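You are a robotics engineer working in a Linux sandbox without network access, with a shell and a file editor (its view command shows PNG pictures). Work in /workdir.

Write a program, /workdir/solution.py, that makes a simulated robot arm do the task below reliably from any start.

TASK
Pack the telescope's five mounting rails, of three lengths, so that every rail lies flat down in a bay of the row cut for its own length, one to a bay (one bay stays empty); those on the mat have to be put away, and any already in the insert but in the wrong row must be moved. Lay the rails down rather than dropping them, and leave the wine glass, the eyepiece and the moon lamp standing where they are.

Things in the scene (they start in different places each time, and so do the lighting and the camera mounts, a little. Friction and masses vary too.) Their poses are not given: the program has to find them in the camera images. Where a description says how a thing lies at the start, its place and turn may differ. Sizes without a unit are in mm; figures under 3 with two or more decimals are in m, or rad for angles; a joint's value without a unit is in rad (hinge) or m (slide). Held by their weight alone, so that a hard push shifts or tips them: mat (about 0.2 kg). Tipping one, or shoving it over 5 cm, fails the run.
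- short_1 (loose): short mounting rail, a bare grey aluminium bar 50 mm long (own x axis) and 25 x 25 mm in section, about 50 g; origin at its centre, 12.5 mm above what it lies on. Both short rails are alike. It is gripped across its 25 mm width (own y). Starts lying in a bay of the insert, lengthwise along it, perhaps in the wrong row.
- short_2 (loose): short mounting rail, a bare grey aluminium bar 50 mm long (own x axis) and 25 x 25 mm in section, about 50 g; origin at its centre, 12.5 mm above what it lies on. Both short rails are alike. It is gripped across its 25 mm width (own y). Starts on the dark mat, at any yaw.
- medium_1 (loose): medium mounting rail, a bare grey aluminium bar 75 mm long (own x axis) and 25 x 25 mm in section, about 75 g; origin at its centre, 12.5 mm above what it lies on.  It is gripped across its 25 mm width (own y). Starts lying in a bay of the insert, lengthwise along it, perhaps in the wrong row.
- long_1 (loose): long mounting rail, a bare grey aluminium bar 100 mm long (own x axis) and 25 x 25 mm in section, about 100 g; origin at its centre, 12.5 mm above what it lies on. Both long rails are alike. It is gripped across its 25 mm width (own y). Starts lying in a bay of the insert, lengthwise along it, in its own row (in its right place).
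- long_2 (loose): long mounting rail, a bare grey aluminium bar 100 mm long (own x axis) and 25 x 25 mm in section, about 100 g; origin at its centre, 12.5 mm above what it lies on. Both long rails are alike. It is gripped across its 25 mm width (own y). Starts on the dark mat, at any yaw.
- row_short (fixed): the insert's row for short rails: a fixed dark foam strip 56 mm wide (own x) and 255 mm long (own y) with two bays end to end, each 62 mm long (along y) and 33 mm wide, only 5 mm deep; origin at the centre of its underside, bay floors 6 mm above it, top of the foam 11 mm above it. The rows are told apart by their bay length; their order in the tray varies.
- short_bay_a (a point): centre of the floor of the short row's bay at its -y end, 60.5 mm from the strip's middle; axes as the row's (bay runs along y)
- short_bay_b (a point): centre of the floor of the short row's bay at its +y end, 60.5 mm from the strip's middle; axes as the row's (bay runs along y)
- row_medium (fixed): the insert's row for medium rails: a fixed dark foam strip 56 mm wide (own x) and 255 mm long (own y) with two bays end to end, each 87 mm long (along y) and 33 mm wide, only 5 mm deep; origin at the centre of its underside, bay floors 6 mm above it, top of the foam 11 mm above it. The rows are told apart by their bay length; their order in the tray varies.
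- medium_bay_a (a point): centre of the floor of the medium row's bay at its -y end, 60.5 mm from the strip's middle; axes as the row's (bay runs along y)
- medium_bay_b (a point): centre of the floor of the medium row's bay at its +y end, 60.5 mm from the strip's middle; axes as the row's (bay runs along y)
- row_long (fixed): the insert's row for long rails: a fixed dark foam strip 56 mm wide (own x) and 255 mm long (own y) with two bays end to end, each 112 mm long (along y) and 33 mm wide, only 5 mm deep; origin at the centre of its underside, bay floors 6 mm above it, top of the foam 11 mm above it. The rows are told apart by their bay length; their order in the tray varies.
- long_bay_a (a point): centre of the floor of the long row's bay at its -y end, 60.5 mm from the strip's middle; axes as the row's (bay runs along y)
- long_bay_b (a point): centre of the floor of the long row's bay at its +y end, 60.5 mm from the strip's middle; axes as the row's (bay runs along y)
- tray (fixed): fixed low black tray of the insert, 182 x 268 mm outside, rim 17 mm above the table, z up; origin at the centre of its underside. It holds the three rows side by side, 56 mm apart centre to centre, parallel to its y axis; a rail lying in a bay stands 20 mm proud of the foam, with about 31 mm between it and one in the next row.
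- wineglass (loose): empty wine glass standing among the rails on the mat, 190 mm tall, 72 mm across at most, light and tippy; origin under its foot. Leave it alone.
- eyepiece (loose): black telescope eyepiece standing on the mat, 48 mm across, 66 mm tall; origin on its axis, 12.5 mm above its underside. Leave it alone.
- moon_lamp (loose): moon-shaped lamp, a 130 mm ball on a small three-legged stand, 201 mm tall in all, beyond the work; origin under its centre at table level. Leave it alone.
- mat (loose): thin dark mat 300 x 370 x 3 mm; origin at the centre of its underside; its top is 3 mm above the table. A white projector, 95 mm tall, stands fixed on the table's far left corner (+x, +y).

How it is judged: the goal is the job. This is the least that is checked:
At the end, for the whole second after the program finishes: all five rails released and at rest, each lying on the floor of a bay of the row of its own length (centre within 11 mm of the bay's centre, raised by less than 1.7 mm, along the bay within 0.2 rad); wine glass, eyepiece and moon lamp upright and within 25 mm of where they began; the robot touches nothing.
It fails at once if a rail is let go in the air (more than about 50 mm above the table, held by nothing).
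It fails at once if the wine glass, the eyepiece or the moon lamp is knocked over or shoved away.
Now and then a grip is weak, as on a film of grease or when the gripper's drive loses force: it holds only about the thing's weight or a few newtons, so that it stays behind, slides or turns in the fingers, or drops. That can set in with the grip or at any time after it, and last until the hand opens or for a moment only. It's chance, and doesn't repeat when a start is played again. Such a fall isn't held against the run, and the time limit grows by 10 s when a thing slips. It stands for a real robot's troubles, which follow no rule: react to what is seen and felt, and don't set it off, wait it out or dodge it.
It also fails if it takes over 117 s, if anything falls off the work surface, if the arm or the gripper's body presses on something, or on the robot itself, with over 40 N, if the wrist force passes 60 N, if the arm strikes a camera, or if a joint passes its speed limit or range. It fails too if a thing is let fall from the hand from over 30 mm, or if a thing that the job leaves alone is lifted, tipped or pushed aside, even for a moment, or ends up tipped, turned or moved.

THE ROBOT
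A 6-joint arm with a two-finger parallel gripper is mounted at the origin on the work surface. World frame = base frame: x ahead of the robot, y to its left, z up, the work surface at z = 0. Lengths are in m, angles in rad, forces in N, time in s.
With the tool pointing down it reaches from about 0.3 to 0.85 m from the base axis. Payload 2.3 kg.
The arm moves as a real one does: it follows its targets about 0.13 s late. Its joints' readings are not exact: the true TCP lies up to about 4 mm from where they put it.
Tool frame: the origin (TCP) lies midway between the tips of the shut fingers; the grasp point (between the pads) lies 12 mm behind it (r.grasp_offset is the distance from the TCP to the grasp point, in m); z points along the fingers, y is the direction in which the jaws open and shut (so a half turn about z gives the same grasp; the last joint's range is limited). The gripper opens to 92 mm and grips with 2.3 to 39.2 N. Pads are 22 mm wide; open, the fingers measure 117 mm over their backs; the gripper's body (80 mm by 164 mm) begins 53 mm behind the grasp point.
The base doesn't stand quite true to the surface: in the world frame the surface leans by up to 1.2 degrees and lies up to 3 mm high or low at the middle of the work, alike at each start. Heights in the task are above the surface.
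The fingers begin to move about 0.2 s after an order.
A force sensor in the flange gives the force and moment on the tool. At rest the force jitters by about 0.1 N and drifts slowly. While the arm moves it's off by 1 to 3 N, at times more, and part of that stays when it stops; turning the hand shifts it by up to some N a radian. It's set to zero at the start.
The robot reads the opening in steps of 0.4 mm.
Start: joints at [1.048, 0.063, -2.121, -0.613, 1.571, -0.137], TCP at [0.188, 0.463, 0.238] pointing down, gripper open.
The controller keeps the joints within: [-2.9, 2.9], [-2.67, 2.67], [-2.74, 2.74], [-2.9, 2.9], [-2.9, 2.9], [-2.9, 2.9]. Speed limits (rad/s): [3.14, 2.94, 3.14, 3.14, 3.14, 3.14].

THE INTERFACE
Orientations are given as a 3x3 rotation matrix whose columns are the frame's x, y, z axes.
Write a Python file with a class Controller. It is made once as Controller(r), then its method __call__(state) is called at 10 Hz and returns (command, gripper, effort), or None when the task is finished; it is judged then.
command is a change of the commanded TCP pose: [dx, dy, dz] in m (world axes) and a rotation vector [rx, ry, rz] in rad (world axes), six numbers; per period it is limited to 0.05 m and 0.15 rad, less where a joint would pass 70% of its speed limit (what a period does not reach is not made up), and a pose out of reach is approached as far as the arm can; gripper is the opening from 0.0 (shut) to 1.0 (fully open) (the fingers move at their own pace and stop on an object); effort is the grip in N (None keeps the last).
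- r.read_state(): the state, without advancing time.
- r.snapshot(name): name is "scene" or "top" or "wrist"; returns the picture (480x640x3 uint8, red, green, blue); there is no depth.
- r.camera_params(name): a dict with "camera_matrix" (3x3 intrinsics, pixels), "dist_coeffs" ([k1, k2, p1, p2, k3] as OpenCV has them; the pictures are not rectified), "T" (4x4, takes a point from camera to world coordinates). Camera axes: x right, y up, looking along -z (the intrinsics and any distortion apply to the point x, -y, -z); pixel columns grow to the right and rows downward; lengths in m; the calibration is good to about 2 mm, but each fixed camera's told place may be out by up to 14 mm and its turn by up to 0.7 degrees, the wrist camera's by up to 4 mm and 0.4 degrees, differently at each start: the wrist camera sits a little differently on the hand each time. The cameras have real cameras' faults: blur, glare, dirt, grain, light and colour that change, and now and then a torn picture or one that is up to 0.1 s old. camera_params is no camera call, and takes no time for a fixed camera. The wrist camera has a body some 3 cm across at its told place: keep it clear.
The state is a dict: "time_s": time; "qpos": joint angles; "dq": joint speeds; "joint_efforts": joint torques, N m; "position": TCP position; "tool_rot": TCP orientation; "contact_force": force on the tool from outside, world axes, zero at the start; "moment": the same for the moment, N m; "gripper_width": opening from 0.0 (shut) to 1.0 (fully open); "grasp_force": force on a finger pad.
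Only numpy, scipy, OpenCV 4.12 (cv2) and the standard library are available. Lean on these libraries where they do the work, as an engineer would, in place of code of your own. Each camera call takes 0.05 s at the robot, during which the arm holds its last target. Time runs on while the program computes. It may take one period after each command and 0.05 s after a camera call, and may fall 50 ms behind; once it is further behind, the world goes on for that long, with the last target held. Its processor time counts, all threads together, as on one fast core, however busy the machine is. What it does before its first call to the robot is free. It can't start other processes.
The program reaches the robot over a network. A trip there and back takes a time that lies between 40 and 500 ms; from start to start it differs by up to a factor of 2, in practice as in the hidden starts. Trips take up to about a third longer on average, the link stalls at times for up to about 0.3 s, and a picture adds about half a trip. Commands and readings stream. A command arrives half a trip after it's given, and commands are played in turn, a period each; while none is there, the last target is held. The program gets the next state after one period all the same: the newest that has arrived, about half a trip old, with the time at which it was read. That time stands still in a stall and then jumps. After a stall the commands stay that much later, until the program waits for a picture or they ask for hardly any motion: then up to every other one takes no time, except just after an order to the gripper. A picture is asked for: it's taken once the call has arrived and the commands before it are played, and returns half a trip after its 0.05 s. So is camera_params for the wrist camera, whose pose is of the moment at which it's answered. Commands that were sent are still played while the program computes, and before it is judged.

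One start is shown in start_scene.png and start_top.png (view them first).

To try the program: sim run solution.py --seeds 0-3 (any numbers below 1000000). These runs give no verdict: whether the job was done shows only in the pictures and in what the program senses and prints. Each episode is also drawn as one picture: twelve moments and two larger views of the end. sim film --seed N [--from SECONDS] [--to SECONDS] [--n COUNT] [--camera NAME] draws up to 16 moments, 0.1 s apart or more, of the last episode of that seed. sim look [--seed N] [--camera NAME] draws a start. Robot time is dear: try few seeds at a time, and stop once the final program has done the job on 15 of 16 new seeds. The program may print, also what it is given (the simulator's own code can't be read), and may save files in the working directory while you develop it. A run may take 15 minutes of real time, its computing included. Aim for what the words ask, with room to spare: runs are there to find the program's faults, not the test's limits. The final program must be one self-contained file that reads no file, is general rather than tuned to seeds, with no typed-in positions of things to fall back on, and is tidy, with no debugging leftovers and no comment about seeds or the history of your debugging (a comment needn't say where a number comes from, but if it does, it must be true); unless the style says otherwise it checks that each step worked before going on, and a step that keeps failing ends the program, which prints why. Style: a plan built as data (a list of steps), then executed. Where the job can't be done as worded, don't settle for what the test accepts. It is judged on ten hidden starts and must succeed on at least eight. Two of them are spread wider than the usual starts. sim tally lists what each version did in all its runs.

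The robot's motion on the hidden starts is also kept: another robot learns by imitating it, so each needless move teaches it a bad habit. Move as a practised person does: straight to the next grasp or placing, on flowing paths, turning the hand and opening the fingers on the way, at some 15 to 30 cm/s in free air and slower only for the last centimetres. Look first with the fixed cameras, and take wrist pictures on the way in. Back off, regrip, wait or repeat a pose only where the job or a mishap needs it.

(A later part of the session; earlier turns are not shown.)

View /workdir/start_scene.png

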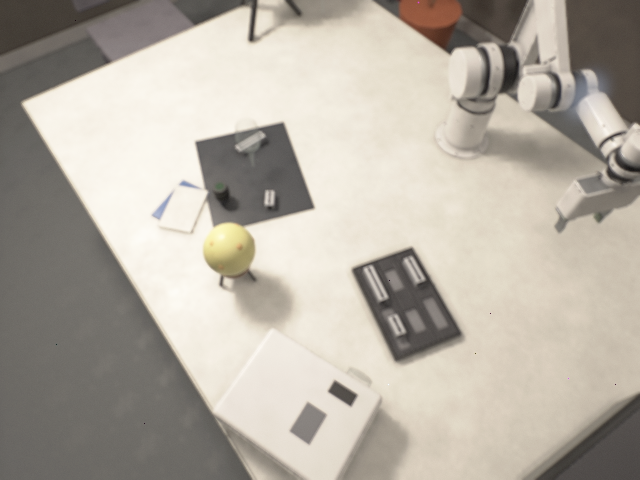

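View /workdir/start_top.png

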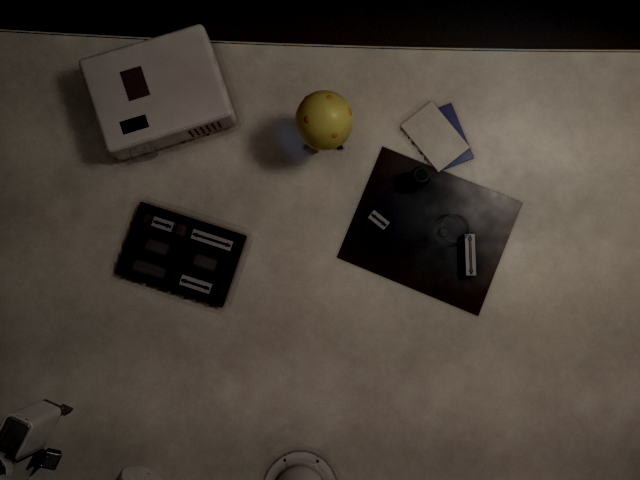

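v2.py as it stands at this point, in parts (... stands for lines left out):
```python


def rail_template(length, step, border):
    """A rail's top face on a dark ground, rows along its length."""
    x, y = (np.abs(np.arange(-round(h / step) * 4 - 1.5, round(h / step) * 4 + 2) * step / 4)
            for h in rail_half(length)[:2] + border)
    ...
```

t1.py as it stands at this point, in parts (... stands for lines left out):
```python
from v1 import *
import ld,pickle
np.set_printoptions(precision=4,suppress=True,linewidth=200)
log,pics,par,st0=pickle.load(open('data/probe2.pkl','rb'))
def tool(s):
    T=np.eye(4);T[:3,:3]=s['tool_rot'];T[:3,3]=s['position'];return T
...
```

```bash
cd /workdir; cat > solution.py <<'E'
"""Pack five mounting rails into the bays cut for their lengths.

The fixed cameras give the layout, from which a plan (a list of steps) is made and then
executed. Wrist pictures on the way in correct each grasp and each placing. A step that
goes wrong raises a Mishap, upon which the rest of the plan is made anew.
"""
import itertools
from collections import Counter
from dataclasses import dataclass

import cv2
import numpy as np
from scipy.interpolate import BSpline
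from scipy.spatial.transform import Rotation

cv2.setNumThreads(1)

# ---------------------------------------------------------------- the things (m)

SECTION = 0.025
SHORT, MEDIUM, LONG = 0.050, 0.075, 0.100
NAMES = {SHORT: "short", MEDIUM: "medium", LONG: "long"}
START_IN_TRAY, START_ON_MAT = (LONG, MEDIUM, SHORT), (LONG, SHORT)
SLOT_HALF, SLOT_INSET = 0.0025, 0.004          # dark slot in a rail's top face
HOLE_RADIUS, HOLE_INSET = 0.0042, 0.012        # screw holes in that slot
TRAY_HALF, TRAY_RIM = np.array([0.091, 0.134]), 0.017
ROW_PITCH, BAY_OFFSET, BAY_WIDTH, BAY_SPARE = 0.056, 0.0605, 0.033, 0.012
BAY_FLOOR, FOAM_TOP = 0.006, 0.011
MAT_HALF, MAT_TOP = np.array([0.150, 0.185]), 0.003
WORK_CENTRE, WORK_HALF = np.array([0.58, 0.0]), np.array([0.43, 0.68])   # the area searched

# How round things look from above: circles (height, radius, colour weights) brighter inside.
GREY, GREEN, YELLOW = (1 / 3, 1 / 3, 1 / 3), (-0.5, 1, -0.5), (0.5, 0.5, -1)
GLASS_RINGS = [(0.09, 0.008, GREY), (0.135, 0.036, GREY), (0.19, 0.031, GREY)]
EYEPIECE_RINGS = [(0.066, 0.015, GREEN)]
LAMP_RINGS = [(0.136, 0.065, YELLOW)]


def ring_of_balls(radius, z, size):
    return [(radius * np.cos(a), radius * np.sin(a), z, size) for a in np.arange(8) * np.pi / 4]


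# The room they take up: balls (x, y, z, radius) about their foot.
GLASS_BALLS = ([(0, 0, z, r) for z, r in ((0.03, 0.01), (0.06, 0.01), (0.09, 0.016), (0.125, 0.037),
                                          (0.145, 0.037), (0.16, 0.035))] + ring_of_balls(0.025, 0.183, 0.01))
EYEPIECE_BALLS = [(0, 0, 0.015, 0.026), (0, 0, 0.042, 0.026)] + ring_of_balls(0.015, 0.057, 0.011)
LAMP_BALLS = [(0, 0, 0.136, 0.067), (0, 0, 0.03, 0.06)]

# ---------------------------------------------------------------- the robot

PERIOD = 0.1
FULL_OPENING = 0.092
SHOULDER_HEIGHT, UPPER_ARM, FOREARM = 0.277, 0.3667, 0.3192
WRIST_LINK, WRIST_SIDE, HAND_LENGTH, LINK_RADIUS = 0.2107, 0.0683, 0.2208, 0.037
JOINT_LIMITS = np.array([2.9, 2.67, 2.74, 2.9, 2.9, 2.9]) - 0.12
HAND_BOXES = np.array([                        # (centre, half size) in the tool frame
    [(0, 0, -0.032), (0.011, 0.035, 0.032)],            # fingers
    [(0, 0, -0.070), (0.015, 0.062, 0.006)],            # their slides
    [(0, 0, -0.125), (0.026, 0.083, 0.050)],            # body
    [(-0.04, 0, -0.097), (0.018, 0.035, 0.025)],        # bracket
    [(0.086, 0.018, -0.152), (0.02, 0.02, 0.02)],       # camera
    [(0, 0, -0.232), (0.034, 0.034, 0.058)]])           # last joint
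# A finger's silhouette in the wrist picture; y counts from the face of its pad.
FINGER_BACK = np.array([(0.011, 0.0125, -0.058), (0.011, 0.0125, -0.041), (0.011, 0.0073, -0.0235),
                        (0.011, 0.0073, 0), (0.011, 0.0013, 0)])
FINGER_PAD = np.array([(0.009, 0.0003, 0), (-0.011, 0.0003, 0), (-0.011, 0.0003, -0.024)])
POINT_DOWN = np.diag([1.0, -1.0, -1.0, 1.0])

SPEED, TURN_SPEED, JOINT_SPEED, ACCELERATION = 0.28, 1.35, 1.8, 0.55
NEAR_SPEED, TOUCH_SPEED = 0.07, 0.006          # for the last centimetres and millimetres
HOVER, KNEE = 0.08, 0.028                      # above a grasp: wrist picture, start of the plumb way
GRIP_FORCE, TOUCH_FORCE, BUMP_FORCE = 30.0, 4.0, 12.0
PICK_OPENING, BAY_OPENING, RELEASE_OPENING = 0.046, 0.040, 0.035
MAX_MISHAPS = 4                                # for each rail


class Mishap(Exception):
    """A step did not work; `remedy` names the steps to take before the plan is made anew."""

    def __init__(self, reason, rail=None, remedy=()):
        super().__init__(reason)
        self.rail, self.remedy = rail, remedy


class Hopeless(Exception):
    """The job cannot go on."""


# ---------------------------------------------------------------- geometry

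def frame(position=(0.0, 0.0, 0.0), rotvec=(0.0, 0.0, 0.0)):
    T = np.eye(4)
    T[:3, :3] = cv2.Rodrigues(np.array(rotvec, float))[0]
    T[:3, 3] = position
    return T


def raised(z):
    return frame((0, 0, z))


def turned(angle):
    return frame(rotvec=(0, 0, angle))


def apply(T, points):
    return np.asarray(points) @ T[:3, :3].T + T[:3, 3]


def local(T, points):
    return (np.asarray(points) - T[:3, 3]) @ T[:3, :3]


def heading(T):
    return np.arctan2(T[1, 0], T[0, 0])


def wrap(angle, period=2 * np.pi):
    return (angle + period / 2) % period - period / 2


def corners(centre, half):
    return np.add(centre, np.array(list(itertools.product((-1, 1), repeat=3))) * half)


def rail_half(length):
    return np.array([length, SECTION, SECTION]) / 2


def box_distance(points, half):
    d = np.abs(points) - half
    return np.linalg.norm(np.maximum(d, 0), axis=-1) + np.minimum(d.max(axis=-1), 0)


def tool_frame(state):
    T = frame(state["position"])
    T[:3, :3] = state["tool_rot"]
    return T


# A waypoint is a tool pose as (x, y, z, yaw, pitch, roll); all angles zero is pointing down.

def waypoint(T):
    """The waypoint of a tool pose, with the yaw that the last joint's range gives it."""
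    yaw, pitch, roll = Rotation.from_matrix((T @ POINT_DOWN)[:3, :3]).as_euler("ZYX")
    base = np.arctan2(T[1, 3], T[0, 3]) - np.arctan2(WRIST_SIDE, np.hypot(*T[:2, 3]))
    return np.array([*T[:3, 3], base + wrap(yaw - base), pitch, roll])


def tool_axes(waypoints):
    return Rotation.from_euler("ZYX", waypoints[..., 3:]).as_matrix() @ POINT_DOWN[:3, :3]


def above(point, height, side=0.0):
    """A waypoint higher up: plumb as far as the knee, then back along the fingers."""
    _, across, along = tool_axes(point).T
    slant = max(height - KNEE, 0) * along / along[2] + side * across
    return point + np.r_[slant + (0, 0, min(height, KNEE)), 0, 0, 0]


# ---------------------------------------------------------------- pictures

class View:
    """A picture together with the camera that took it."""

    def __init__(self, rgb, params, T=None):
        self.rgb = rgb.astype(np.float32)
        self.gray = cv2.GaussianBlur(cv2.transform(self.rgb, np.float32([GREY])), (0, 0), 0.7)
        self.K, self.dist = params["camera_matrix"], params["dist_coeffs"]
        self.T = params["T"] if T is None else T
        self.hidden = np.zeros(self.gray.shape, np.uint8)

    def eye(self, pose):
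        return local(pose, self.T[:3, 3])

    def project(self, points):
        c = local(self.T, points)
        xy = c[..., :2] * (1, -1) / np.maximum(-c[..., 2:], 0.01)
        r2 = np.minimum((xy ** 2).sum(axis=-1, keepdims=True), 2.0)
        xy = xy * (1 + r2 * (self.dist[0] + r2 * (self.dist[1] + r2 * self.dist[4])))
        return xy * (self.K[0, 0], self.K[1, 1]) + self.K[:2, 2]

    def sample(self, uv, image=None):
        image = self.gray if image is None else image
        return cv2.remap(image, uv.astype(np.float32), None, cv2.INTER_LINEAR, borderMode=cv2.BORDER_REPLICATE)

    def plan_view(self, area, half, step, image=None):
        """The picture resampled on the xy plane of a frame, rows along its x."""
        x, y = (np.arange(-round(h / step), round(h / step) + 1) * step for h in half)
        points = area[:3, 3] + x[:, None, None] * area[:3, 0] + y[None, :, None] * area[:3, 1]
        return self.sample(self.project(points), image)

    def hide(self, solids, margin=4):
        """Mark convex solids, given by their corners, as all that covers the picture."""
        self.hidden[:] = 0
        for solid in solids:
            hull = cv2.convexHull(np.round(self.project(solid)).astype(np.int32))
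            cv2.fillConvexPoly(self.hidden, hull, 1)
            cv2.polylines(self.hidden, [hull], True, 1, 2 * margin)

    def sees(self, uv):
        u, v = uv[..., 0].astype(int), uv[..., 1].astype(int)
        height, width = self.gray.shape
        inside = (u > 4) & (u < width - 5) & (v > 4) & (v < height - 5)
        return inside & (self.hidden[v * inside, u * inside] == 0)


# An outline is an array of edge elements (point, tangent) with the brighter side on their left.

def outline(segments, step, trim=0.0015):
    elements = []
    for a, b in np.asarray(segments, float):
        length = np.linalg.norm(b - a)
        tangent = (b - a) / length
        elements += [(a + s * tangent, tangent) for s in np.linspace(trim, length - trim, max(2, round(length / step)))]
    return np.array(elements)


def rectangle(centre, half, eye, z_near, z_far):
    """Sides, counter-clockwise from the +x one; those that face the eye lie at z_near."""
    ring = np.add(centre, np.array([(1, -1), (1, 1), (-1, 1), (-1, -1)]) * half)
    sides = []
    for a, b, outward in zip(ring, np.roll(ring, -1, axis=0), [(1, 0), (0, 1), (-1, 0), (0, -1)]):
        z = z_near if (eye[:2] - a) @ outward > 0 else z_far
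        sides.append([(*a, z), (*b, z)])
    return np.array(sides)


def bay_centre(bay):
    row, end = bay
    return np.array([(row - 1) * ROW_PITCH, end * BAY_OFFSET])


def bay_half(length):
    return np.array([BAY_WIDTH, length + BAY_SPARE]) / 2


def bay_sides(rows, eye):
    return np.concatenate([rectangle(bay_centre((row, end)), bay_half(length), eye, FOAM_TOP, BAY_FLOOR)
                           for row, length in enumerate(rows) for end in (-1, 1)])


def dark_slab_outline(half, height, eye):
    return outline(rectangle((0, 0), half, eye, 0.0, height)[:, ::-1], 0.008, 0.005)


def tray_outline(rows, eye):
    return np.concatenate([dark_slab_outline(TRAY_HALF, TRAY_RIM, eye), outline(bay_sides(rows, eye), 0.006, 0.003)])


def rail_outline(length, eye):
    h = SECTION / 2
    sides = rectangle((0, 0), (length / 2, h), eye, h, h)
    distinct = [0, 2] + [i for i, s in ((1, 1), (3, -1)) if s * eye[1] - h < 0.06 * eye[2]]
    x, end = length / 2 - HOLE_INSET - HOLE_RADIUS, length / 2 - SLOT_INSET
    slot = [[(-s * x, s * SLOT_HALF, h), (s * x, s * SLOT_HALF, h)] for s in (-1, 1)]
    tips = [[(s * end, s * SLOT_HALF, h), (s * end, -s * SLOT_HALF, h)] for s in (-1, 1)]
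    holes = [((s * (length / 2 - HOLE_INSET) + HOLE_RADIUS * np.cos(a), HOLE_RADIUS * np.sin(a), h),
              (np.sin(a), -np.cos(a), 0)) for s in (-1, 1) for a in np.radians([55, 90, 125, 235, 270, 305])]
    return np.concatenate([outline(sides[distinct], 0.003), outline(slot, 0.003), outline(tips, 0.001), holes])


def fingers_outline(opening):
    sides = np.concatenate([np.stack([line[:-1], line[1:]], axis=1) for line in (FINGER_BACK, FINGER_PAD)])
    sides = sides + (0, opening / 2, 0)
    return outline(np.concatenate([sides[:, ::-1], sides * (1, -1, 1)]), 0.0015, 0.001)


def hand_solids(tool, opening):
    """The parts of the hand that the wrist camera sees."""
    solids = [corners((-0.02, 0, -0.085), (0.046, 0.1, 0.01))]
    for side in (-1, 1):
        solids.append(corners((0, side * (opening / 2 + 0.004), -0.013), (0.011, 0.004, 0.013)))
        solids.append(corners((0, side * (opening / 2 + 0.0065), -0.045), (0.011, 0.0065, 0.02)))
        solids.append(corners((0, side * (opening / 2 + 0.02), -0.07), (0.014, 0.02, 0.006)))
    return [apply(tool, solid) for solid in solids]


def edges_in_picture(view, pose, edges):
    """Pixels of the edge elements and the unit normals that point to their bright side."""
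    uv = view.project(apply(pose, edges[:, 0]))
    along = view.project(apply(pose, edges[:, 0] + 0.0005 * edges[:, 1])) - uv
    along /= np.linalg.norm(along, axis=1, keepdims=True) + 1e-9
    return uv, np.stack([along[:, 1], -along[:, 0]], axis=1)


def contrast(view, uv, normal):
    """How clearly the picture steps up along the normal, from -1 to 1."""
    bright, dark = view.sample(uv + 1.5 * normal), view.sample(uv - 1.5 * normal)
    return (bright - dark) / (np.abs(bright - dark) + 2.0 + 0.05 * (bright + dark))


def slide_to_edges(view, starts, edges, reach, step):
    """Of the given poses, each shifted within its own xy plane, the one that matches best."""
    ticks = [np.arange(-round(r / step), round(r / step) + 1) * step for r in np.broadcast_to(reach, 2)]
    shifts = np.array(list(itertools.product(*ticks)), np.float32)
    best, best_score = starts[0], -np.inf
    for pose in starts:
        uv, normal = edges_in_picture(view, pose, edges)
        slopes = np.array([view.project(apply(pose, edges[:, 0] + 0.001 * axis)) - uv for axis in np.eye(3)[:2]])
        moved = np.float32(uv) + np.tensordot(shifts, np.float32(slopes / 0.001), 1)
        seen = view.sees(moved)
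        scores = (contrast(view, moved, np.float32(normal)) * seen).sum(axis=1)
        scores = scores / np.maximum(seen.sum(axis=1), 0.4 * len(edges))
        if scores.max() > best_score:
            best, best_score = pose @ frame((*shifts[scores.argmax()], 0)), scores.max()
    return best


def fit_edges(view, start, edges, spread, reaches=(6, 3, 2)):
    """Refine a pose on the picture's edges; spread is its prior uncertainty (3 shifts, 3 turns).
    Returns the pose and the share of the visible outline that the picture confirms."""
    def pose_of(x):
        return start @ frame(*np.split(x * spread, 2))

    def misfit(x):
        return ((view.project(apply(pose_of(x), edges[:, 0])) - found) * normal).sum(axis=1)

    x = np.zeros(6)
    for reach in reaches:
        uv, normal = edges_in_picture(view, pose_of(x), edges)
        offsets = np.arange(-reach - 0.5, reach + 0.6, 0.5)
        line = uv[:, None] + offsets[:, None] * normal[:, None]
        slope = view.sample(line + 0.75 * normal[:, None]) - view.sample(line - 0.75 * normal[:, None])
        peak = 1 + (slope * (1 - 0.4 * (offsets / reach) ** 2))[:, 1:-1].argmax(axis=1)
        before, at, after = (slope[np.arange(len(uv)), peak + i] for i in (-1, 0, 1))
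        shift = offsets[peak] + np.clip(0.25 * (after - before) / np.maximum(2 * at - before - after, 1e-3), -0.5, 0.5)
        found = uv + shift[:, None] * normal
        weight = np.maximum(contrast(view, found[None], normal)[0], 0) * view.sees(uv)
        for _ in range(3):      # robustly weighted Gauss-Newton steps
            r = misfit(x)
            J = np.stack([(misfit(x + 0.01 * e) - r) / 0.01 for e in np.eye(6)], axis=1)
            w = weight / (1 + (r / (0.3 * reach)) ** 2)
            x = x - np.linalg.solve(J.T @ (w[:, None] * J) + np.eye(6), J.T @ (w * r) + x)
    confirmed = (np.abs(misfit(x)) < 1.2) & (weight > 0.15)
    return pose_of(x), confirmed.sum() / max(view.sees(uv).sum(), 0.3 * len(edges))


def turned_maps(flat, area, step, angles):
    """A plan view of an area turned by each angle, with the function from a cell to its pose."""
    middle = (np.array(flat.shape) - 1) / 2
    for angle in angles:
        turn = turned(angle)[:2, :2]
        centre = np.ceil(np.abs(turn.T) @ middle)
        warp = np.c_[turn, middle - turn @ centre][::-1][:, [1, 0, 2]]
        image = cv2.warpAffine(flat, warp, tuple((2 * centre[::-1] + 1).astype(int)),
                               flags=cv2.INTER_LINEAR | cv2.WARP_INVERSE_MAP, borderValue=float(flat.mean()))
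        yield image, lambda cell: area @ turned(angle) @ frame((*((cell - centre) * step), 0))


def find_dark_slab(view, half, height, step=0.005):
    """The pose of a dark rectangular slab on the table, and the share of its outline seen."""
    area = frame((*WORK_CENTRE, 0))
    a, b = np.round(half / step).astype(int)
    best, pose = -np.inf, None
    for image, pose_at in turned_maps(view.plan_view(area, WORK_HALF, step), area, step, np.radians(range(-90, 90, 3))):
        score = 0
        for axis, reach, side in ((0, a, (2 * b + 1, 1)), (1, b, (1, 2 * a + 1))):
            ahead, behind = np.roll(image, -2, axis), np.roll(image, 2, axis)
            rise = cv2.blur((ahead - behind) / (np.abs(ahead - behind) + 2 + 0.15 * (ahead + behind)), side)
            score = score + np.roll(rise, -reach, axis) - np.roll(rise, reach, axis)
        _, top, _, cell = cv2.minMaxLoc(score)
        if top > best:
            best, pose = top, pose_at(np.array(cell[::-1]))
    edges = dark_slab_outline(half, height, view.eye(pose))
    return fit_edges(view, pose, edges, (0.01, 0.01, 1e-5, 1e-5, 1e-5, 0.04), (7, 5, 4, 3))


def rail_template(length, step):
    """A rail's top face on a dark ground, rows along its length."""
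    x, y = (np.abs(np.arange(-4 * n - 1.5, 4 * n + 2) * step / 4) for n in np.round(rail_half(length)[:2] / step) + 2)
    x, y = x[:, None], y[None, :]
    face = (x < length / 2) & (y < SECTION / 2)
    slot = (x < length / 2 - SLOT_INSET) & (y < SLOT_HALF)
    holes = np.hypot(x - length / 2 + HOLE_INSET, y) < HOLE_RADIUS
    fine = cv2.GaussianBlur((face & ~slot & ~holes).astype(np.float32), (0, 0), 2.4)
    return cv2.resize(fine, None, fx=0.25, fy=0.25, interpolation=cv2.INTER_AREA)


def find_rail(view, area, half, length, angles, others, step=0.002):
    """The likeliest pose of a rail lying on an area, clear of the other rails; None if there is none."""
    template = rail_template(length, step)
    top = area @ raised(SECTION)
    flat = view.plan_view(top, half, step)
    matches = []
    for image, pose_at in turned_maps(flat, top, step, angles):
        image += np.indices(image.shape).sum(axis=0) % 2     # correlation is undefined on even areas
        face = cv2.matchTemplate(image[3:-3, 3:-3], template[3:-3, 3:-3], cv2.TM_CCOEFF_NORMED)
        score = (2 * face + np.maximum(cv2.matchTemplate(image, template, cv2.TM_CCOEFF_NORMED), 0.3)) / 3
        for cell in np.argwhere((score > 0.6) & (score == cv2.dilate(score, np.ones((15, 9), np.uint8)))):
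            matches.append((score[tuple(cell)], pose_at(cell + np.array(template.shape) // 2) @ raised(-SECTION / 2)))
    for _, pose in sorted(matches, key=lambda match: -match[0]):
        if not any(other.covers(pose[:3, 3], 0.009) for other in others):
            return pose
    return None


def find_round(view, area, half, rings, step):
    """Where on an area a round thing stands, and how clearly it shows (up to 1)."""
    rim = round(max(radius for _, radius, _ in rings) / step) + 4
    x, y = np.meshgrid(*[np.arange(-rim, rim + 1, dtype=np.float32)] * 2)
    r = np.hypot(x, y) + 1e-6
    score = 0
    for z, radius, colour in rings:
        image = cv2.GaussianBlur(cv2.transform(view.rgb, np.float32([colour])), (0, 0), 1.0)
        flat = view.plan_view(area @ raised(z), np.add(half, rim * step), step, image)
        gx, gy = cv2.Sobel(flat, -1, 1, 0), cv2.Sobel(flat, -1, 0, 1)
        size = np.hypot(gx, gy)
        size += 3 * np.median(size) + 2
        ring = np.exp(-0.5 * (r - radius / step) ** 2)
        for g, d in ((gx, x), (gy, y)):
            score = score - cv2.filter2D(g / size, -1, ring * d / r / ring.sum())[rim:-rim, rim:-rim]
    _, top, _, cell = cv2.minMaxLoc(score)
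    return area @ frame((*((cell[::-1] - (np.array(score.shape) - 1) / 2) * step), 0)), top / len(rings)


# ---------------------------------------------------------------- the layout

@dataclass(eq=False)
class Thing:
    pose: np.ndarray
    balls: list = ()


@dataclass(eq=False)
class Rail:
    pose: np.ndarray
    length: float
    disturbed: bool = False         # it slipped, so its pose is a guess

    def __str__(self):
        return f"{NAMES[self.length]} rail"

    def solid(self):
        return apply(self.pose, corners((0, 0, 0), rail_half(self.length)))

    def covers(self, point, margin):
        return (np.abs(local(self.pose, point)[:2]) < rail_half(self.length)[:2] + margin).all()


class Layout:
    """Where everything is, first as the fixed cameras tell it."""

    def __init__(self, top, scene):
        tray, tray_seen = find_dark_slab(top, TRAY_HALF, TRAY_RIM)
        mat, mat_seen = find_dark_slab(top, MAT_HALF, MAT_TOP)
        if min(tray_seen, mat_seen) < 0.3:
            raise Mishap("the tray or the mat is not to be seen")
        self.tray, self.mat, self.camera = Thing(tray), Thing(mat), Thing(top.T)
        self.rails = []
        for lengths, area, half, angles in (
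                (START_IN_TRAY, tray @ raised(BAY_FLOOR), TRAY_HALF + 0.01, np.radians([86, 88, 90, 92, 94])),
                (START_ON_MAT, mat @ raised(MAT_TOP), MAT_HALF + 0.06, np.radians(range(-90, 90, 4)))):
            for length in lengths:
                pose = find_rail(top, area, half, length, angles, self.rails)
                if pose is None:
                    raise Mishap(f"a {NAMES[length]} rail is not to be seen")
                edges = rail_outline(length, top.eye(pose))
                pose, _ = fit_edges(top, pose, edges, (0.002, 0.002, 1e-5, 1e-5, 1e-5, 0.03), (1.5, 1.5))
                self.rails.append(Rail(pose, length))
        self.rows = self.row_order(top)

        glass, clarity = find_round(top, mat, MAT_HALF - 0.05, GLASS_RINGS, 0.002)
        if clarity < 0.2:
            raise Mishap("the wine glass is not to be seen")
        lamp, _ = find_round(scene, frame((*WORK_CENTRE, 0)), WORK_HALF, LAMP_RINGS, 0.009)
        lamp, _ = find_round(top, lamp, (0.036, 0.036), LAMP_RINGS, 0.003)
        self.obstacles = [Thing(glass, GLASS_BALLS), Thing(lamp, LAMP_BALLS)]
        # In dim light the eyepiece does not show; rails are carried above its height in any case.
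        eyepiece, clarity = find_round(top, mat, MAT_HALF + 0.01, EYEPIECE_RINGS, 0.002)
        if clarity > 0.35 and np.linalg.norm(eyepiece[:2, 3] - glass[:2, 3]) > 0.06:
            self.obstacles.append(Thing(eyepiece, EYEPIECE_BALLS))
        self.anchored = False       # whether a wrist picture has tied the layout to the arm
        self.tray_seen = False

    def row_order(self, view):
        """The rail length of each row, from the ends of the bays."""
        def evidence(rows):
            ends = outline(bay_sides(rows, view.eye(self.tray.pose))[1::2], 0.003, 0.004)
            uv, normal = edges_in_picture(view, self.tray.pose, ends)
            fits = all(rail.length <= rows[self.bay_under(rail)[0]] for rail in self.rails if self.bay_under(rail))
            return fits, (contrast(view, uv[None], normal)[0] * view.sees(uv)).sum()

        view.hide([rail.solid() for rail in self.rails], margin=1)
        rows = max(itertools.permutations(NAMES), key=evidence)
        view.hide([])
        return rows

    def on(self, slab, half, thing):
        return (np.abs(local(slab.pose, thing.pose[:3, 3])[:2]) < half).all()

    def in_tray(self, thing):
        return self.on(self.tray, TRAY_HALF, thing)

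    def bay_under(self, rail):
        """The (row, end) of the bay nearest to a rail in the tray; None for a rail elsewhere."""
        x, y, _ = local(self.tray.pose, rail.pose[:3, 3])
        return (int(np.clip(round(x / ROW_PITCH) + 1, 0, 2)), 1 if y > 0 else -1) if self.in_tray(rail) else None

    def packed(self, rail):
        """Whether a rail lies inside a bay of its own row."""
        bay = self.bay_under(rail)
        if bay is None or self.rows[bay[0]] != rail.length:
            return False
        points = local(self.tray.pose, rail.solid())
        inside = (np.abs(points[:, :2] - bay_centre(bay)) < bay_half(rail.length) + 0.003).all()
        return inside and points[:, 2].mean() < BAY_FLOOR + SECTION / 2 + 0.0035

    def rest_in(self, bay):
        """The pose of a rail that lies in the middle of a bay."""
        return self.tray.pose @ frame((*bay_centre(bay), BAY_FLOOR + SECTION / 2), (0, 0, np.pi / 2))

    def free_bays(self, rail):
        """The bays of a rail's row that no other rail reaches into."""
        row = self.rows.index(rail.length)
        spine = np.linspace(-0.5, 0.5, 7)[:, None] * (rail.length, 0, 0)
        return [(row, end) for end in (-1, 1)
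                if not any(other.covers(point, SECTION / 2 + 0.002) for other in self.others(rail)
                           for point in apply(self.rest_in((row, end)), spine))]

    def others(self, rail):
        return [other for other in self.rails if other is not rail]

    def floor_under(self, thing):
        """The frame of the surface on which a thing would come to lie, turned like the thing."""
        floor = self.tray.pose @ raised(BAY_FLOOR) if self.in_tray(thing) else self.mat.pose @ raised(
            MAT_TOP if self.on(self.mat, MAT_HALF, thing) else 0)
        x, y, _ = local(floor, thing.pose[:3, 3])
        return floor @ frame((x, y, 0), (0, 0, heading(thing.pose) - heading(floor)))

    def correct(self, thing, pose):
        """Put the tray, or a rail on the mat, where the wrist camera saw it; its neighbours follow."""
        things = [self.tray, self.mat, *self.obstacles, *self.rails]
        if thing is self.tray:
            change, near = pose @ np.linalg.inv(thing.pose), [t for t in things if self.in_tray(t)]
            level = turned(wrap(heading(pose) - heading(thing.pose)))
            self.tray_seen = True
        else:
            level = np.eye(4)
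            change = frame(pose[:3, 3] - thing.pose[:3, 3])
            near = [t for t in things if self.on(self.mat, MAT_HALF + 0.02, t) and not self.in_tray(t)]
        level = frame(pose[:3, 3]) @ level @ frame(-thing.pose[:3, 3])
        for other in things + [self.camera]:
            if other in near:
                other.pose = change @ other.pose
            elif not self.anchored:
                other.pose = level @ other.pose
        thing.pose, self.anchored = pose, True

    def balls(self):
        return np.concatenate([np.array(thing.balls) + (*thing.pose[:3, 3], 0) for thing in self.obstacles])


# ---------------------------------------------------------------- motion planning

def arm_posture(points):
    """For waypoints: tool axes, joint angles, and the wrist's links as pairs of end points."""
    R = tool_axes(points)
    z = R[..., 2]
    wrist = points[:, :3] - HAND_LENGTH * z
    base = np.arctan2(wrist[:, 1], wrist[:, 0]) - np.arcsin(WRIST_SIDE / np.maximum(np.hypot(*wrist[:, :2].T), 0.1))
    side = np.stack([-np.sin(base), np.cos(base), 0 * base], axis=1)
    link = np.cross(z, side)
    link /= np.linalg.norm(link, axis=1, keepdims=True)
    hinge = wrist - WRIST_LINK * link
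    out, up = hinge[:, 0] * np.cos(base) + hinge[:, 1] * np.sin(base), hinge[:, 2] - SHOULDER_HEIGHT
    bend = np.arccos(np.clip((out ** 2 + up ** 2 - UPPER_ARM ** 2 - FOREARM ** 2) / (2 * UPPER_ARM * FOREARM), -1, 1))
    shoulder = np.arctan2(out, up) - np.arctan2(FOREARM * np.sin(bend), UPPER_ARM + FOREARM * np.cos(bend))
    twist = np.arctan2((R[..., 0] * np.cross(z, link)).sum(axis=1), (R[..., 0] * link).sum(axis=1))
    twist = base - points[:, 3] + wrap(twist - base + points[:, 3])
    joints = np.stack([base, shoulder, -bend, np.arccos(link[:, 2]) - shoulder - bend,
                       np.pi / 2 + np.arcsin((z * side).sum(axis=1)), twist], axis=1)
    return R, joints, [(wrist, hinge), (hinge + 0.01 * side, hinge - 0.11 * side)]


def clearance(points, balls, load=None):
    """For waypoints: the gap between robot and obstacles, and how far the arm is overstrained.
    A load is (a rail's pose in the tool frame, its length)."""
    R, joints, links = arm_posture(points)
    centres = (balls[:, :3] - points[:, None, :3]) @ R
    gaps = [box_distance(centres - centre, half) for centre, half in HAND_BOXES]
    if load:
        gaps.append(box_distance(local(load[0], centres), rail_half(load[1])))
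    for a, b in links:
        axis, offset = (b - a)[:, None], balls[:, :3] - a[:, None]
        along = np.clip((offset * axis).sum(axis=-1) / (axis ** 2).sum(axis=-1), 0, 1)
        gaps.append(np.linalg.norm(offset - along[..., None] * axis, axis=-1) - LINK_RADIUS)
    hinge = links[0][1]
    strain = (np.maximum(np.abs(joints) - JOINT_LIMITS, 0).sum(axis=1) + np.maximum(joints[:, 2] + 0.35, 0)
              + 5 * np.maximum(0.16 - np.hypot(hinge[:, 0], hinge[:, 1]), 0) + 5 * np.maximum(0.11 - hinge[:, 2], 0))
    return (np.min(gaps, axis=0) - balls[:, 3]).min(axis=1), strain


def hazard(points, balls, load=None, wanted=0.028):
    """For waypoints: a cost that rises as the gap to the obstacles falls below the wanted one."""
    gap, strain = clearance(points.reshape(-1, 6), balls, load)
    return ((np.maximum(wanted - gap, 0) / 0.008) ** 2 + 300 * strain).reshape(points.shape[:-1])


def spline(controls, count):
    """Waypoints on the smooth curve that a control polygon (or a stack of them) describes."""
    n = controls.shape[-2]
    degree = min(2, n - 1)
    knots = np.r_[[0] * degree, np.linspace(0, 1, n - degree + 1), [1] * degree]
    return BSpline.design_matrix(np.linspace(0, 1, count), knots, degree).toarray() @ controls


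def plan_route(leaving, goal, balls, load=None, wanted=0.04):
    """A smooth way through the leaving waypoints to the goal, bent only as far as obstacles need."""
    start = leaving[-1]
    distance = np.linalg.norm(goal[:3] - start[:3])
    middle = start + np.array([[1 / 3], [2 / 3]]) * (goal - start)
    middle[:, 2] += min(0.025, 0.12 * distance)
    lowest = min(start[2], goal[2])

    def routes(middles, count):
        controls = np.tile(np.vstack([leaving, middle, goal]), (len(middles), 1, 1))
        controls[:, -3:-1] = middles
        return spline(controls, count)

    def cost(middles):
        points = routes(middles, 6 * len(leaving) + 18)
        steps = np.linalg.norm(np.diff(points, axis=1) * (1, 1, 1, 0.1, 0.1, 0.1), axis=2)
        risk = hazard(points, balls, load, wanted)
        return steps.sum(axis=1) + 0.4 * (steps * (risk[:, 1:] + risk[:, :-1])).sum(axis=1), steps.sum(axis=1)

    best = middle
    (best_cost,), (length,) = cost(middle[None])
    if best_cost > length + 0.01:
        random = np.random.default_rng(0)
        for scale in (1.0, 0.7, 0.45, 0.3, 0.2, 0.12):
            shared, own = random.normal(size=(24, 1, 6)), random.normal(size=(24, 2, 6))
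            trials = best + scale * (0.7 * shared + 0.7 * own) * (0.09, 0.09, 0.08, 0.3, 0.05, 0)
            trials[..., 2] = np.maximum(trials[..., 2], lowest)
            costs, _ = cost(trials)
            if costs.min() < best_cost:
                best, best_cost = trials[costs.argmin()], costs.min()
    return routes(best[None], 120)[0]


def pace(route, slow_start=0.0, slow_end=0.0, end_speed=0.0):
    """One waypoint a period along a route; slow_start and slow_end are stretches near things."""
    _, joints, _ = arm_posture(route)
    moves = np.diff(route, axis=0)
    steps = np.max([np.linalg.norm(moves[:, :3], axis=1),
                    np.linalg.norm(moves[:, 3:], axis=1) * SPEED / TURN_SPEED,
                    np.abs(np.diff(joints, axis=0)).max(axis=1) * SPEED / JOINT_SPEED], axis=0) + 1e-7
    s = np.r_[0, np.cumsum(steps)]
    bends = np.linalg.norm(np.diff(moves[:, :3] / steps[:, None], axis=0), axis=1) / steps[1:]
    speed = np.minimum(SPEED, np.sqrt(2 * ACCELERATION / (np.r_[0, bends, 0] + 1e-6)))
    speed[(s < slow_start) | (s > s[-1] - slow_end)] = NEAR_SPEED
    speed[0], speed[-1] = 0.0, end_speed
    speed = np.sqrt((speed ** 2 + 2 * ACCELERATION * np.abs(s[:, None] - s)).min(axis=1))
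    times = np.r_[0, np.cumsum(2 * steps / (speed[1:] + speed[:-1] + 1e-6))]
    ticks = np.linspace(0, times[-1], int(np.ceil(times[-1] / PERIOD)) + 1)[1:]
    return np.stack([np.interp(ticks, times, column) for column in route.T], axis=1)


@dataclass
class Grasp:
    """How a rail is taken and where it goes."""
    hold: np.ndarray        # the tool in the rail's frame
    bay: tuple
    turn: float             # the rail's turn in the bay: 0 or pi
    opening: float


def choose_grasp(layout, rail, start):
    """The grasp and bay that keep best clear of the obstacles with the least turning and leaning."""
    in_tray, balls, bays = layout.in_tray(rail), layout.balls(), layout.free_bays(rail)
    opening = BAY_OPENING if in_tray else PICK_OPENING
    spare = rail.length / 2 - 0.016
    options = list(itertools.product((0, np.pi), np.radians([0, 10, -10, 20, -20, 29, -29, 38, -38]),
                                     (0, spare / 3, -spare / 3, 0.75 * spare, -0.75 * spare)))
    holds = [frame((offset, 0, (0.006 if in_tray else 0.004) + 0.005 * abs(lean))) @ turned(flip)
             @ frame(rotvec=(0, lean, 0)) @ POINT_DOWN @ raised(0.006) for flip, lean, offset in options]
    fingertips = np.array([(x, y, 0) for x in (-0.011, 0, 0.011) for y in np.outer((-1, 1), (opening / 2, opening / 2 + 0.008)).flat])

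    def way_in(pose):
        ends = np.array([waypoint(pose @ hold) for hold in holds])
        points = np.array([[above(end, height) for height in (0, KNEE, 0.055, HOVER)] for end in ends])
        return ends, hazard(points, balls).max(axis=1)

    picks, cost = way_in(rail.pose)
    cost += [2 * abs(lean) + 90 * abs(offset) for _, lean, offset in options] + 0.5 * np.abs(picks[:, 3] - start[3])
    for other in layout.others(rail):
        tips = np.array([local(other.pose, apply(rail.pose @ hold, fingertips)) for hold in holds])
        cost += 2000 * np.maximum(0.004 - box_distance(tips, rail_half(other.length)).min(axis=1), 0)
    choices = []
    for bay, turn in itertools.product(bays, (0, np.pi)):
        places, risk = way_in(layout.rest_in(bay) @ turned(turn))
        total = (cost + risk + 0.5 * np.abs(places[:, 3] - picks[:, 3])
                 + 2 * np.linalg.norm(places[:, :2] - picks[:, :2], axis=1))
        choices.append((total.min(), Grasp(holds[total.argmin()], bay, turn, opening)))
    return min(choices, key=lambda choice: choice[0])[1]


def choose_hover(end, balls, doubt, load=None):
    """The waypoint above a grasp or placing from which the wrist picture is taken."""
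    options = list(itertools.product((HOVER, 0.11, 0.14, 0.18), (0, 0.02, -0.02, 0.04, -0.04)))
    hovers = np.array([above(end, height, side) for height, side in options])
    halfway = (hovers + above(end, KNEE)) / 2
    cost = (hazard(hovers, balls, load, 0.022 + doubt) + hazard(halfway, balls, load, 0.022)
            + [25 * height + 20 * abs(side) for height, side in options])
    return hovers[cost.argmin()]


# ---------------------------------------------------------------- the plan

@dataclass
class Step:
    action: str             # the name of a Controller method
    rail: Rail = None


MOVE = ("approach", "sight_rail", "grip", "carry", "sight_bay", "lay_down", "release")


def make_plan(layout):
    """Move the rails that are not packed, those in the tray first, as they may block a bay."""
    loose = [rail for rail in layout.rails if not layout.packed(rail)]
    loose.sort(key=lambda rail: (not layout.in_tray(rail), not layout.free_bays(rail), not rail.disturbed,
                                 np.linalg.norm(rail.pose[:2, 3] - layout.tray.pose[:2, 3])))
    return [Step(action, rail) for rail in loose for action in MOVE] + [Step("inspect")]


class Controller:
    def __init__(self, r):
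        self.r = r
        self.cameras = {name: r.camera_params(name) for name in ("top", "scene", "wrist")}
        self.state = r.read_state()
        self.mount = np.linalg.inv(tool_frame(self.state)) @ self.cameras["wrist"]["T"]
        self.home = self.target = waypoint(tool_frame(self.state))
        self.opening = FULL_OPENING
        self.layout = self.grasp = None
        self.in_hand = None         # the held rail's pose in the tool frame
        self.low = False            # whether the fingers are down among the things
        self.commands = self.execute()

    def __call__(self, state):
        self.state = state
        return next(self.commands, None)

    def execute(self):
        plan, mishaps = [Step("survey")], Counter()
        while plan:
            step = plan.pop(0)
            try:
                yield from getattr(self, step.action)(step.rail) or ()
            except Mishap as mishap:
                print(f"{self.state['time_s']:.1f} s, {step.action}: {mishap}")
                mishaps[mishap.rail] += 1
                if mishaps[mishap.rail] > MAX_MISHAPS:
                    print("Giving up: it keeps failing.")
                    return
                remedy = mishap.remedy if self.layout else ("survey",)
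                plan = [Step(action, mishap.rail) for action in remedy]
            except Hopeless as reason:
                print(f"Giving up at {step.action}: {reason}")
                return
            if not plan and (step.action != "inspect" or not all(map(self.layout.packed, self.layout.rails))):
                plan = make_plan(self.layout)
        print("All five rails lie in their bays.")

    # ------------------------------------------------------------ moving and sensing

    def command(self, point):
        turn = Rotation.from_matrix(tool_axes(point) @ tool_axes(self.target).T).as_rotvec()
        change, self.target = np.r_[point[:3] - self.target[:3], turn], point
        return change, self.opening / FULL_OPENING, GRIP_FORCE

    def follow(self, points, stop=None):
        """Stream waypoints; as soon as stop() holds, brake along them and return True."""
        for i, point in enumerate(points):
            if stop and stop():
                path = np.vstack([self.target, points[i:]])
                for progress in (0.7, 1.1, 1.25):
                    yield self.command(np.array([np.interp(progress, range(len(path)), column) for column in path.T]))
                return True
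            yield self.command(point)
        return False

    def wait(self, seconds, until=None):
        for _ in range(round(seconds / PERIOD)):
            if until and until():
                return True
            yield self.command(self.target)
        return bool(until and until())

    def travel(self, goal, load=None, stop=None, opening=None, doubt=0.0):
        """Move to a waypoint round the obstacles, going up first if the fingers are down."""
        balls = self.layout.balls()
        leaving = [self.target]
        if self.low:
            leaving += [above(self.target, KNEE / 2), above(self.target, KNEE + 0.008),
                        choose_hover(self.target, balls, 0.0, load)]
        route = plan_route(np.array(leaving), goal, balls, load, 0.035 + doubt)
        gap, strain = clearance(route, balls, load)
        if gap.min() < min(gap[0], 0.0) or strain.max() > 0.1:
            raise Hopeless("there is no free way")
        points = pace(route, slow_start=0.01 if self.low else 0.0)
        self.low, start = False, self.target

        def on_the_way():
            if opening and np.linalg.norm(self.target[:3] - start[:3]) >= min(KNEE, np.linalg.norm(goal[:3] - start[:3]) / 2):
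                self.opening = opening
            return stop and stop()

        return (yield from self.follow(points, on_the_way))

    def way_down(self, end, **pacing):
        route = spline(np.array([self.target, above(end, KNEE + 0.015), above(end, KNEE / 2), end]), 80)
        self.low = True
        return pace(route, **pacing)

    def width(self):
        return self.state["gripper_width"] * FULL_OPENING

    def lost(self):
        return self.width() < SECTION - 0.005

    def push(self):
        return self.state["contact_force"][2]

    def wrist_view(self):
        """A wrist picture, the tool's pose at that time, and the parts of the hand in view."""
        picture = self.r.snapshot("wrist")
        self.state = self.r.read_state()
        tool = tool_frame(self.state)
        return View(picture, self.cameras["wrist"], tool @ self.mount), tool, hand_solids(tool, self.width())

    def fit_tray(self, view, hand, held=None):
        """Correct the tray's pose from a wrist picture; False if it doesn't show there."""
        layout = self.layout
        pose = layout.tray.pose
        edges = tray_outline(layout.rows, view.eye(pose))
        if not layout.tray_seen:
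            view.hide(hand)
            starts = [pose @ turned(angle) for angle in (0, -0.015, 0.015)]
            pose = slide_to_edges(view, starts, edges[::2], 0.032, 0.002)
        change = pose @ np.linalg.inv(layout.tray.pose)
        view.hide(hand + [apply(change, rail.solid()) for rail in layout.others(held)], margin=7)
        if layout.tray_seen:
            pose = slide_to_edges(view, [pose], edges[::2], 0.006, 0.001)
        spread = (0.004, 0.004, 0.003, 0.003, 0.003, 0.01) if layout.tray_seen else (0.005, 0.005, 0.008, 0.012, 0.012, 0.02)
        pose, share = fit_edges(view, pose, tray_outline(layout.rows, view.eye(pose)), spread, (9, 6, 3, 2))
        if share > 0.4:
            layout.correct(layout.tray, pose)
        return share > 0.4

    def fit_rail(self, view, rail, pose, reach, loose=False):
        """A rail's pose from a wrist picture, searched near a given one; None if it doesn't show there."""
        edges = rail_outline(rail.length, view.eye(pose))
        starts = [pose @ turned(angle) for angle in (0, -0.03, 0.03)]
        if loose:
            starts = [start @ raised(z) for start in starts for z in (0, 0.008, 0.016, 0.025)]
        pose = slide_to_edges(view, starts, edges, reach, 0.001 if reach < 0.015 else 0.0015)
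        spread = (0.003, 0.003, 0.008, 0.1, 0.1, 0.05) if loose else (0.003, 0.003, 0.004, 0.004, 0.004, 0.05)
        pose, share = fit_edges(view, pose, rail_outline(rail.length, view.eye(pose)), spread, (5, 4, 3, 2))
        return pose if share > 0.6 else None

    def fit_held_rail(self, view, tool, rail):
        """The held rail's pose in the tool frame, even if it slid or turned; None if it doesn't show."""
        expected = tool @ self.in_hand
        pads = local(expected, apply(tool, (0, 0, -0.006)))
        slipped = [expected @ frame(pads, (0, angle, 0)) @ frame((0, 0, -drop) - pads)
                   for angle in np.arange(-1.2, 1.21, 0.08) for drop in (0, 0.004, 0.008)]
        edges = rail_outline(rail.length, view.eye(expected))
        fits = []
        for starts, reach, pitch in (([expected], 0.005, 0.012), (slipped, 0.012, 0.1)):
            pose = slide_to_edges(view, starts, edges, (reach, 0.001), 0.001)
            fits.append(fit_edges(view, pose, edges, (0.003, 0.001, 0.003, 0.002, pitch, 0.01), (5, 3, 2)))
            if fits[-1][1] > 0.8:
                break
        pose, share = max(fits, key=lambda fit: fit[1])
        return np.linalg.inv(tool) @ pose if share > 0.5 else None

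    def dropped(self, rail):
        """Note where a rail that left the hand is likely to lie; returns the mishap."""
        rail.pose = self.last_held @ self.in_hand
        rail.pose = self.layout.floor_under(rail) @ raised(SECTION / 2)
        rail.disturbed, self.in_hand = True, None
        return Mishap(f"the {rail} slipped out of the hand", rail)

    def watch_grip(self):
        if not self.lost():
            self.last_held = tool_frame(self.state)
        return self.lost()

    # ------------------------------------------------------------ the steps

    def survey(self, _):
        """Find everything with the fixed cameras, and the wrist camera's true place from the fingers."""
        view, tool, _ = self.wrist_view()
        edges = fingers_outline(self.width())
        seen = slide_to_edges(view, [tool @ raised(z) for z in (-0.004, -0.002, 0, 0.002, 0.004)], edges, 0.008, 0.0008)
        seen, share = fit_edges(view, seen, edges, (0.003, 0.003, 0.003, 0.004, 0.004, 0.004), (4, 3, 2))
        if share > 0.45:
            self.mount = np.linalg.inv(seen) @ view.T
        self.layout = Layout(*(View(self.r.snapshot(name), self.cameras[name]) for name in ("top", "scene")))

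    def approach(self, rail):
        layout = self.layout
        if not layout.free_bays(rail):
            raise Hopeless(f"no bay is free for the {rail}")
        self.grasp = choose_grasp(layout, rail, self.target)
        doubt = 0.006 if layout.anchored else 0.02
        hover = choose_hover(waypoint(rail.pose @ self.grasp.hold), layout.balls(), doubt)
        yield from self.travel(hover, opening=self.grasp.opening, doubt=doubt)
        yield from self.wait(PERIOD)

    def sight_rail(self, rail):
        layout = self.layout
        for _ in range(2):
            view, _, hand = self.wrist_view()
            in_tray = layout.in_tray(rail) and self.fit_tray(view, hand)
            view.hide(hand)
            if rail.disturbed:
                pose = find_rail(view, layout.floor_under(rail), (0.13, 0.13), rail.length,
                                 np.radians(range(-90, 90, 4)), layout.others(rail))
                pose = None if pose is None else self.fit_rail(view, rail, pose, 0.008, loose=True)
            else:
                pose = self.fit_rail(view, rail, rail.pose, 0.007 if in_tray else 0.018 if layout.anchored else 0.032)
            if pose is not None:
                break
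        else:
            raise Mishap(f"the {rail} is not where it was expected", rail, ("search",))
        expected = rail.pose
        if not (rail.disturbed or layout.in_tray(rail)):
            layout.correct(rail, pose)
        rail.pose = pose
        if rail.disturbed:
            moved = (np.linalg.norm(pose[:2, 3] - expected[:2, 3]) > 0.02
                     or abs(wrap(heading(pose) - heading(expected))) > 0.25)
            if moved or layout.packed(rail):
                raise Mishap(f"the {rail} came to lie elsewhere", rail)

    def grip(self, rail):
        points = self.way_down(waypoint(rail.pose @ self.grasp.hold), slow_end=0.02)
        rest = self.push()
        bumped = yield from self.follow(points, lambda: self.push() > rest + BUMP_FORCE)
        if not bumped:
            self.opening = 0.0
            yield from self.wait(2.0, lambda: self.state["grasp_force"] > 1.0 and self.width() < SECTION + 0.002 or self.lost())
        if bumped or abs(self.width() - SECTION) > 0.003:
            self.opening, rail.disturbed = self.grasp.opening, True
            yield from self.wait(0.4)
            raise Mishap(f"the fingers did not close on the {rail}", rail)
        self.last_held = tool_frame(self.state)
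        x, _, z = local(self.last_held, rail.pose[:3, 3])
        self.in_hand = np.linalg.inv(self.grasp.hold)
        self.in_hand[:3, 3] = x, 0, z

    def placing(self):
        return waypoint(self.layout.rest_in(self.grasp.bay) @ turned(self.grasp.turn) @ np.linalg.inv(self.in_hand))

    def carry(self, rail):
        load = self.in_hand, rail.length
        doubt = 0.0 if self.layout.tray_seen else 0.008
        hover = choose_hover(self.placing(), self.layout.balls(), doubt, load)
        if (yield from self.travel(hover, load, self.watch_grip, doubt=doubt)):
            raise self.dropped(rail)
        yield from self.wait(PERIOD)

    def sight_bay(self, rail):
        for _ in range(3):
            view, tool, hand = self.wrist_view()
            if self.watch_grip():
                raise self.dropped(rail)
            view.hide(hand, margin=2)
            in_hand = self.fit_held_rail(view, tool, rail)
            if in_hand is not None:
                self.in_hand = in_hand
            rail.pose = tool @ self.in_hand
            if self.fit_tray(view, hand + [rail.solid()], rail) and in_hand is not None:
                return
        raise Hopeless("the wrist camera does not show the rail and the tray")

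    def lay_down(self, rail):
        end = self.placing()
        rest = self.push()

        def touched():
            return self.push() > rest + TOUCH_FORCE

        points = self.way_down(above(end, 0.0015), slow_end=0.015, end_speed=TOUCH_SPEED)
        creep = [end + (0, 0, z, 0, 0, 0) for z in np.arange(0.0015, -0.004, -TOUCH_SPEED * PERIOD)[1:]]
        for point in np.vstack([points, creep]):
            if self.watch_grip():
                raise self.dropped(rail)
            if touched():
                break
            yield self.command(point)
        else:
            yield from self.wait(0.4, touched)
        rail.pose = tool_frame(self.state) @ self.in_hand
        height = self.state["position"][2] - end[2]
        self.dbg = height, touched()
        if height > 0.003:
            raise Mishap(f"the {rail} met something {1000 * height:.0f} mm above the floor of the bay", rail, MOVE[3:])

    def release(self, rail):
        self.opening = RELEASE_OPENING
        yield self.command(self.target + (0, 0, max(self.state["position"][2] - self.target[2], 0), 0, 0, 0))
        if not (yield from self.wait(2.0, lambda: self.width() > SECTION + 0.003)):
            raise Hopeless("the fingers do not open")
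        rail.pose = self.layout.rest_in(self.grasp.bay) @ turned(self.grasp.turn)
        rail.disturbed, self.in_hand = False, None

    def search(self, rail):
        """Look for a lost rail from above, with the arm out of the way."""
        layout = self.layout
        yield from self.travel(self.home)
        view = View(self.r.snapshot("top"), self.cameras["top"], layout.camera.pose)
        pose = find_rail(view, layout.floor_under(rail), (0.3, 0.3), rail.length,
                         np.radians(range(-90, 90, 4)), layout.others(rail))
        if pose is None:
            raise Mishap(f"the {rail} is not to be seen", rail, ("search",))
        rail.pose, rail.disturbed = pose, True

    def inspect(self, _):
        """Rise from the tray and check the rails in it."""
        layout = self.layout
        lookout = layout.tray.pose @ frame((0, 0, 0.17), (0, 0, np.pi / 2)) @ POINT_DOWN
        lookout = min((waypoint(lookout @ turned(turn)) for turn in (0, np.pi)), key=lambda p: abs(p[3] - self.target[3]))
        yield from self.travel(lookout)
        yield from self.wait(PERIOD)
        view, _, hand = self.wrist_view()
        self.fit_tray(view, hand)
        view.hide(hand)
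        for rail in layout.rails:
            pose = self.fit_rail(view, rail, rail.pose, 0.009)
            if pose is not None:
                rail.pose = pose
E
cat > devtail.py <<'E'


# ================= development logging
import pickle as _pk, time as _tm, os as _os
_Base=Controller
_fits=[]
_fe=fit_edges
def fit_edges(view,start,edges,spread,reaches=(6,3,2)):
    pose,share=_fe(view,start,edges,spread,reaches)
    _fits.append((getattr(view,'idx',-1),pose.copy(),edges,share,view.sees(view.project(apply(pose,edges[:,0]))),view.T.copy()))
    return pose,share
class _R:
    def __init__(s,r): s.r=r; s.pics=[]
    def snapshot(s,n):
        im=s.r.snapshot(n); s.pics.append((n,im,s.r.read_state())); return im
    def __getattr__(s,a): return getattr(s.r,a)
class Controller(_Base):
    def __init__(s,r):
        s.log=[];s.stepname='';s.ev=[]
        for name in MOVE+('survey','search','inspect','set_aside'):
            if hasattr(_Base,name): setattr(s,name,s._wrap(name))
        super().__init__(_R(r))
    def _wrap(s,name):
        f=getattr(_Base,name)
        def w(rail):
            s.stepname=name;t=s.state['time_s'];n=len(_fits);x=''
            try:
                yield from f(s,rail) or ()
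            finally:
                if name=='approach' and s.grasp:
                    h=s.grasp.hold;x='off %.0f lean %.0f bay %s gap %.0f'%(h[0,3]*1e3,np.degrees(np.arcsin(h[0,2])),s.grasp.bay,1e3*clearance(waypoint(rail.pose@h)[None],s.layout.balls())[0][0])
                if name in('sight_bay','grip') and s.in_hand is not None: x='inhand %s %s w %.1f'%(np.round(s.in_hand[:3,3]*1e3,1),np.round(np.degrees(Rotation.from_matrix((s.in_hand@s.grasp.hold)[:3,:3]).as_rotvec()),1),s.width()*1e3)
                if name in('sight_bay','inspect','sight_rail'): x+=' tray %s n %s %.3f dq %.3f'%(np.round(s.layout.tray.pose[:3,3]*1e3,1),np.round(np.degrees(s.layout.tray.pose[:2,2]),2),heading(s.layout.tray.pose),np.abs(s.state['dq']).max())
                if name=='sight_rail': x+=' rail %s'%np.round(rail.pose[:3,3]*1e3,1)
                if name=='lay_down': x='h %.1f cmd %.1f'%(1e3*(s.state['position'][2]-s.placing()[2]),1e3*(s.target[2]-s.placing()[2])) if s.in_hand is not None else ''
                if name=='inspect': x+=''.join('\n      %s %s %.1f'%(r,np.round((local(s.layout.tray.pose,r.pose[:3,3])-(*bay_centre(s.layout.bay_under(r) or (1,1)),.0185))*1e3,1),np.degrees(wrap(heading(r.pose)-heading(s.layout.tray.pose)-np.pi/2,np.pi))) for r in s.layout.rails)
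                if name=='survey' and s.layout: x=str(s.layout.rows)+str(len(s.layout.obstacles))
                if name not in('release','carry'): print('%5.1f %s %s %s %s'%(t,name,rail or '',[round(float(f[3]),2) for f in _fits[n:]],x))
        return w
    def wrist_view(s):
        v=super().wrist_view();v[0].idx=len(s.r.pics)-1;return v
    def __call__(s,st):
        t=_tm.process_time()
        try: c=super().__call__(st)
        except Exception:
            import traceback;print(traceback.format_exc());c=None
        s.log.append((st,s.target.copy(),s.opening,s.stepname,_tm.process_time()-t))
        if c is None:
            tag='%.0f'%(s.cameras['top']['T'][:3,3]@(1e4,2e4,1e4))
            print('tag',tag,'cpu',[(l[3],round(l[4],2)) for l in s.log if l[4]>.15])
            _pk.dump((s.log,s.r.pics,s.cameras,_fits,s.mount),open('/workdir/data/r%s.pkl'%tag,'wb'))
        return c
E
cat > t4.py <<'E'
from solution import *
import solution,ld,time,pickle
np.set_printoptions(precision=3,suppress=True,linewidth=200)
log,pics,par,st0=pickle.load(open('data/probe2.pkl','rb'))
W=np.array([waypoint(tool_frame(l[0])) for l in log[:230]]);Q=np.array([l[0]['qpos'] for l in log[:230]])
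print('ik err',np.abs(arm_posture(W)[1]-Q).max(0))
for k in range(14):
    d=ld.load(k);t=time.time()
    L=Layout(View(d['top'][0],d['top_p']),View(d['scene'][0],d['scene_p']))
    print(k,'%.2f'%(time.time()-t),L.rows,len(L.obstacles),[(str(r)[0],L.packed(r)) for r in L.rails])
    cur=waypoint(tool_frame(d['st']));low=False
    for s in make_plan(L):
        if s.action!='approach':continue
        r=s.rail;t=time.time();g=choose_grasp(L,r,cur);t1=time.time();B=L.balls()
        e=waypoint(r.pose@g.hold);h=choose_hover(e,B,.006)
        lv=[cur]+([above(cur,KNEE/2),above(cur,KNEE+.008),choose_hover(cur,B,0)] if low else [])
        a=plan_route(np.array(lv),h,B);t2=time.time();ih=np.linalg.inv(g.hold);load=(ih,r.length)
        p=waypoint(L.rest_in(g.bay)@turned(g.turn)@g.hold);h2=choose_hover(p,B,0,load)
        b=plan_route(np.array([e,above(e,KNEE/2),above(e,KNEE+.008),choose_hover(e,B,0,load)]),h2,B,load,.035)
        c=lambda x,l=None:'%.0f/%.2f'%(clearance(x,B,l)[0].min()*1e3,clearance(x,B,l)[1].max())
        print('   ',r,'off %.0f lean %.0f'%(g.hold[0,3]*1e3,np.degrees(np.arcsin(g.hold[0,2]))),'yaw %.1f>%.1f>%.1f'%(cur[3],e[3],p[3]),'hov',(h-e)[:3],'gaps',c(a),c(e[None]),c(b,load),c(p[None]),'zmax %.2f %.2f'%(a[:,2].max(),b[:,2].max()),'T',len(pace(a)),len(pace(b)),'cpu %.2f %.2f'%(t1-t,t2-t1))
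        r.pose=L.rest_in(g.bay);cur=p;low=True
E
python3 t4.py
```

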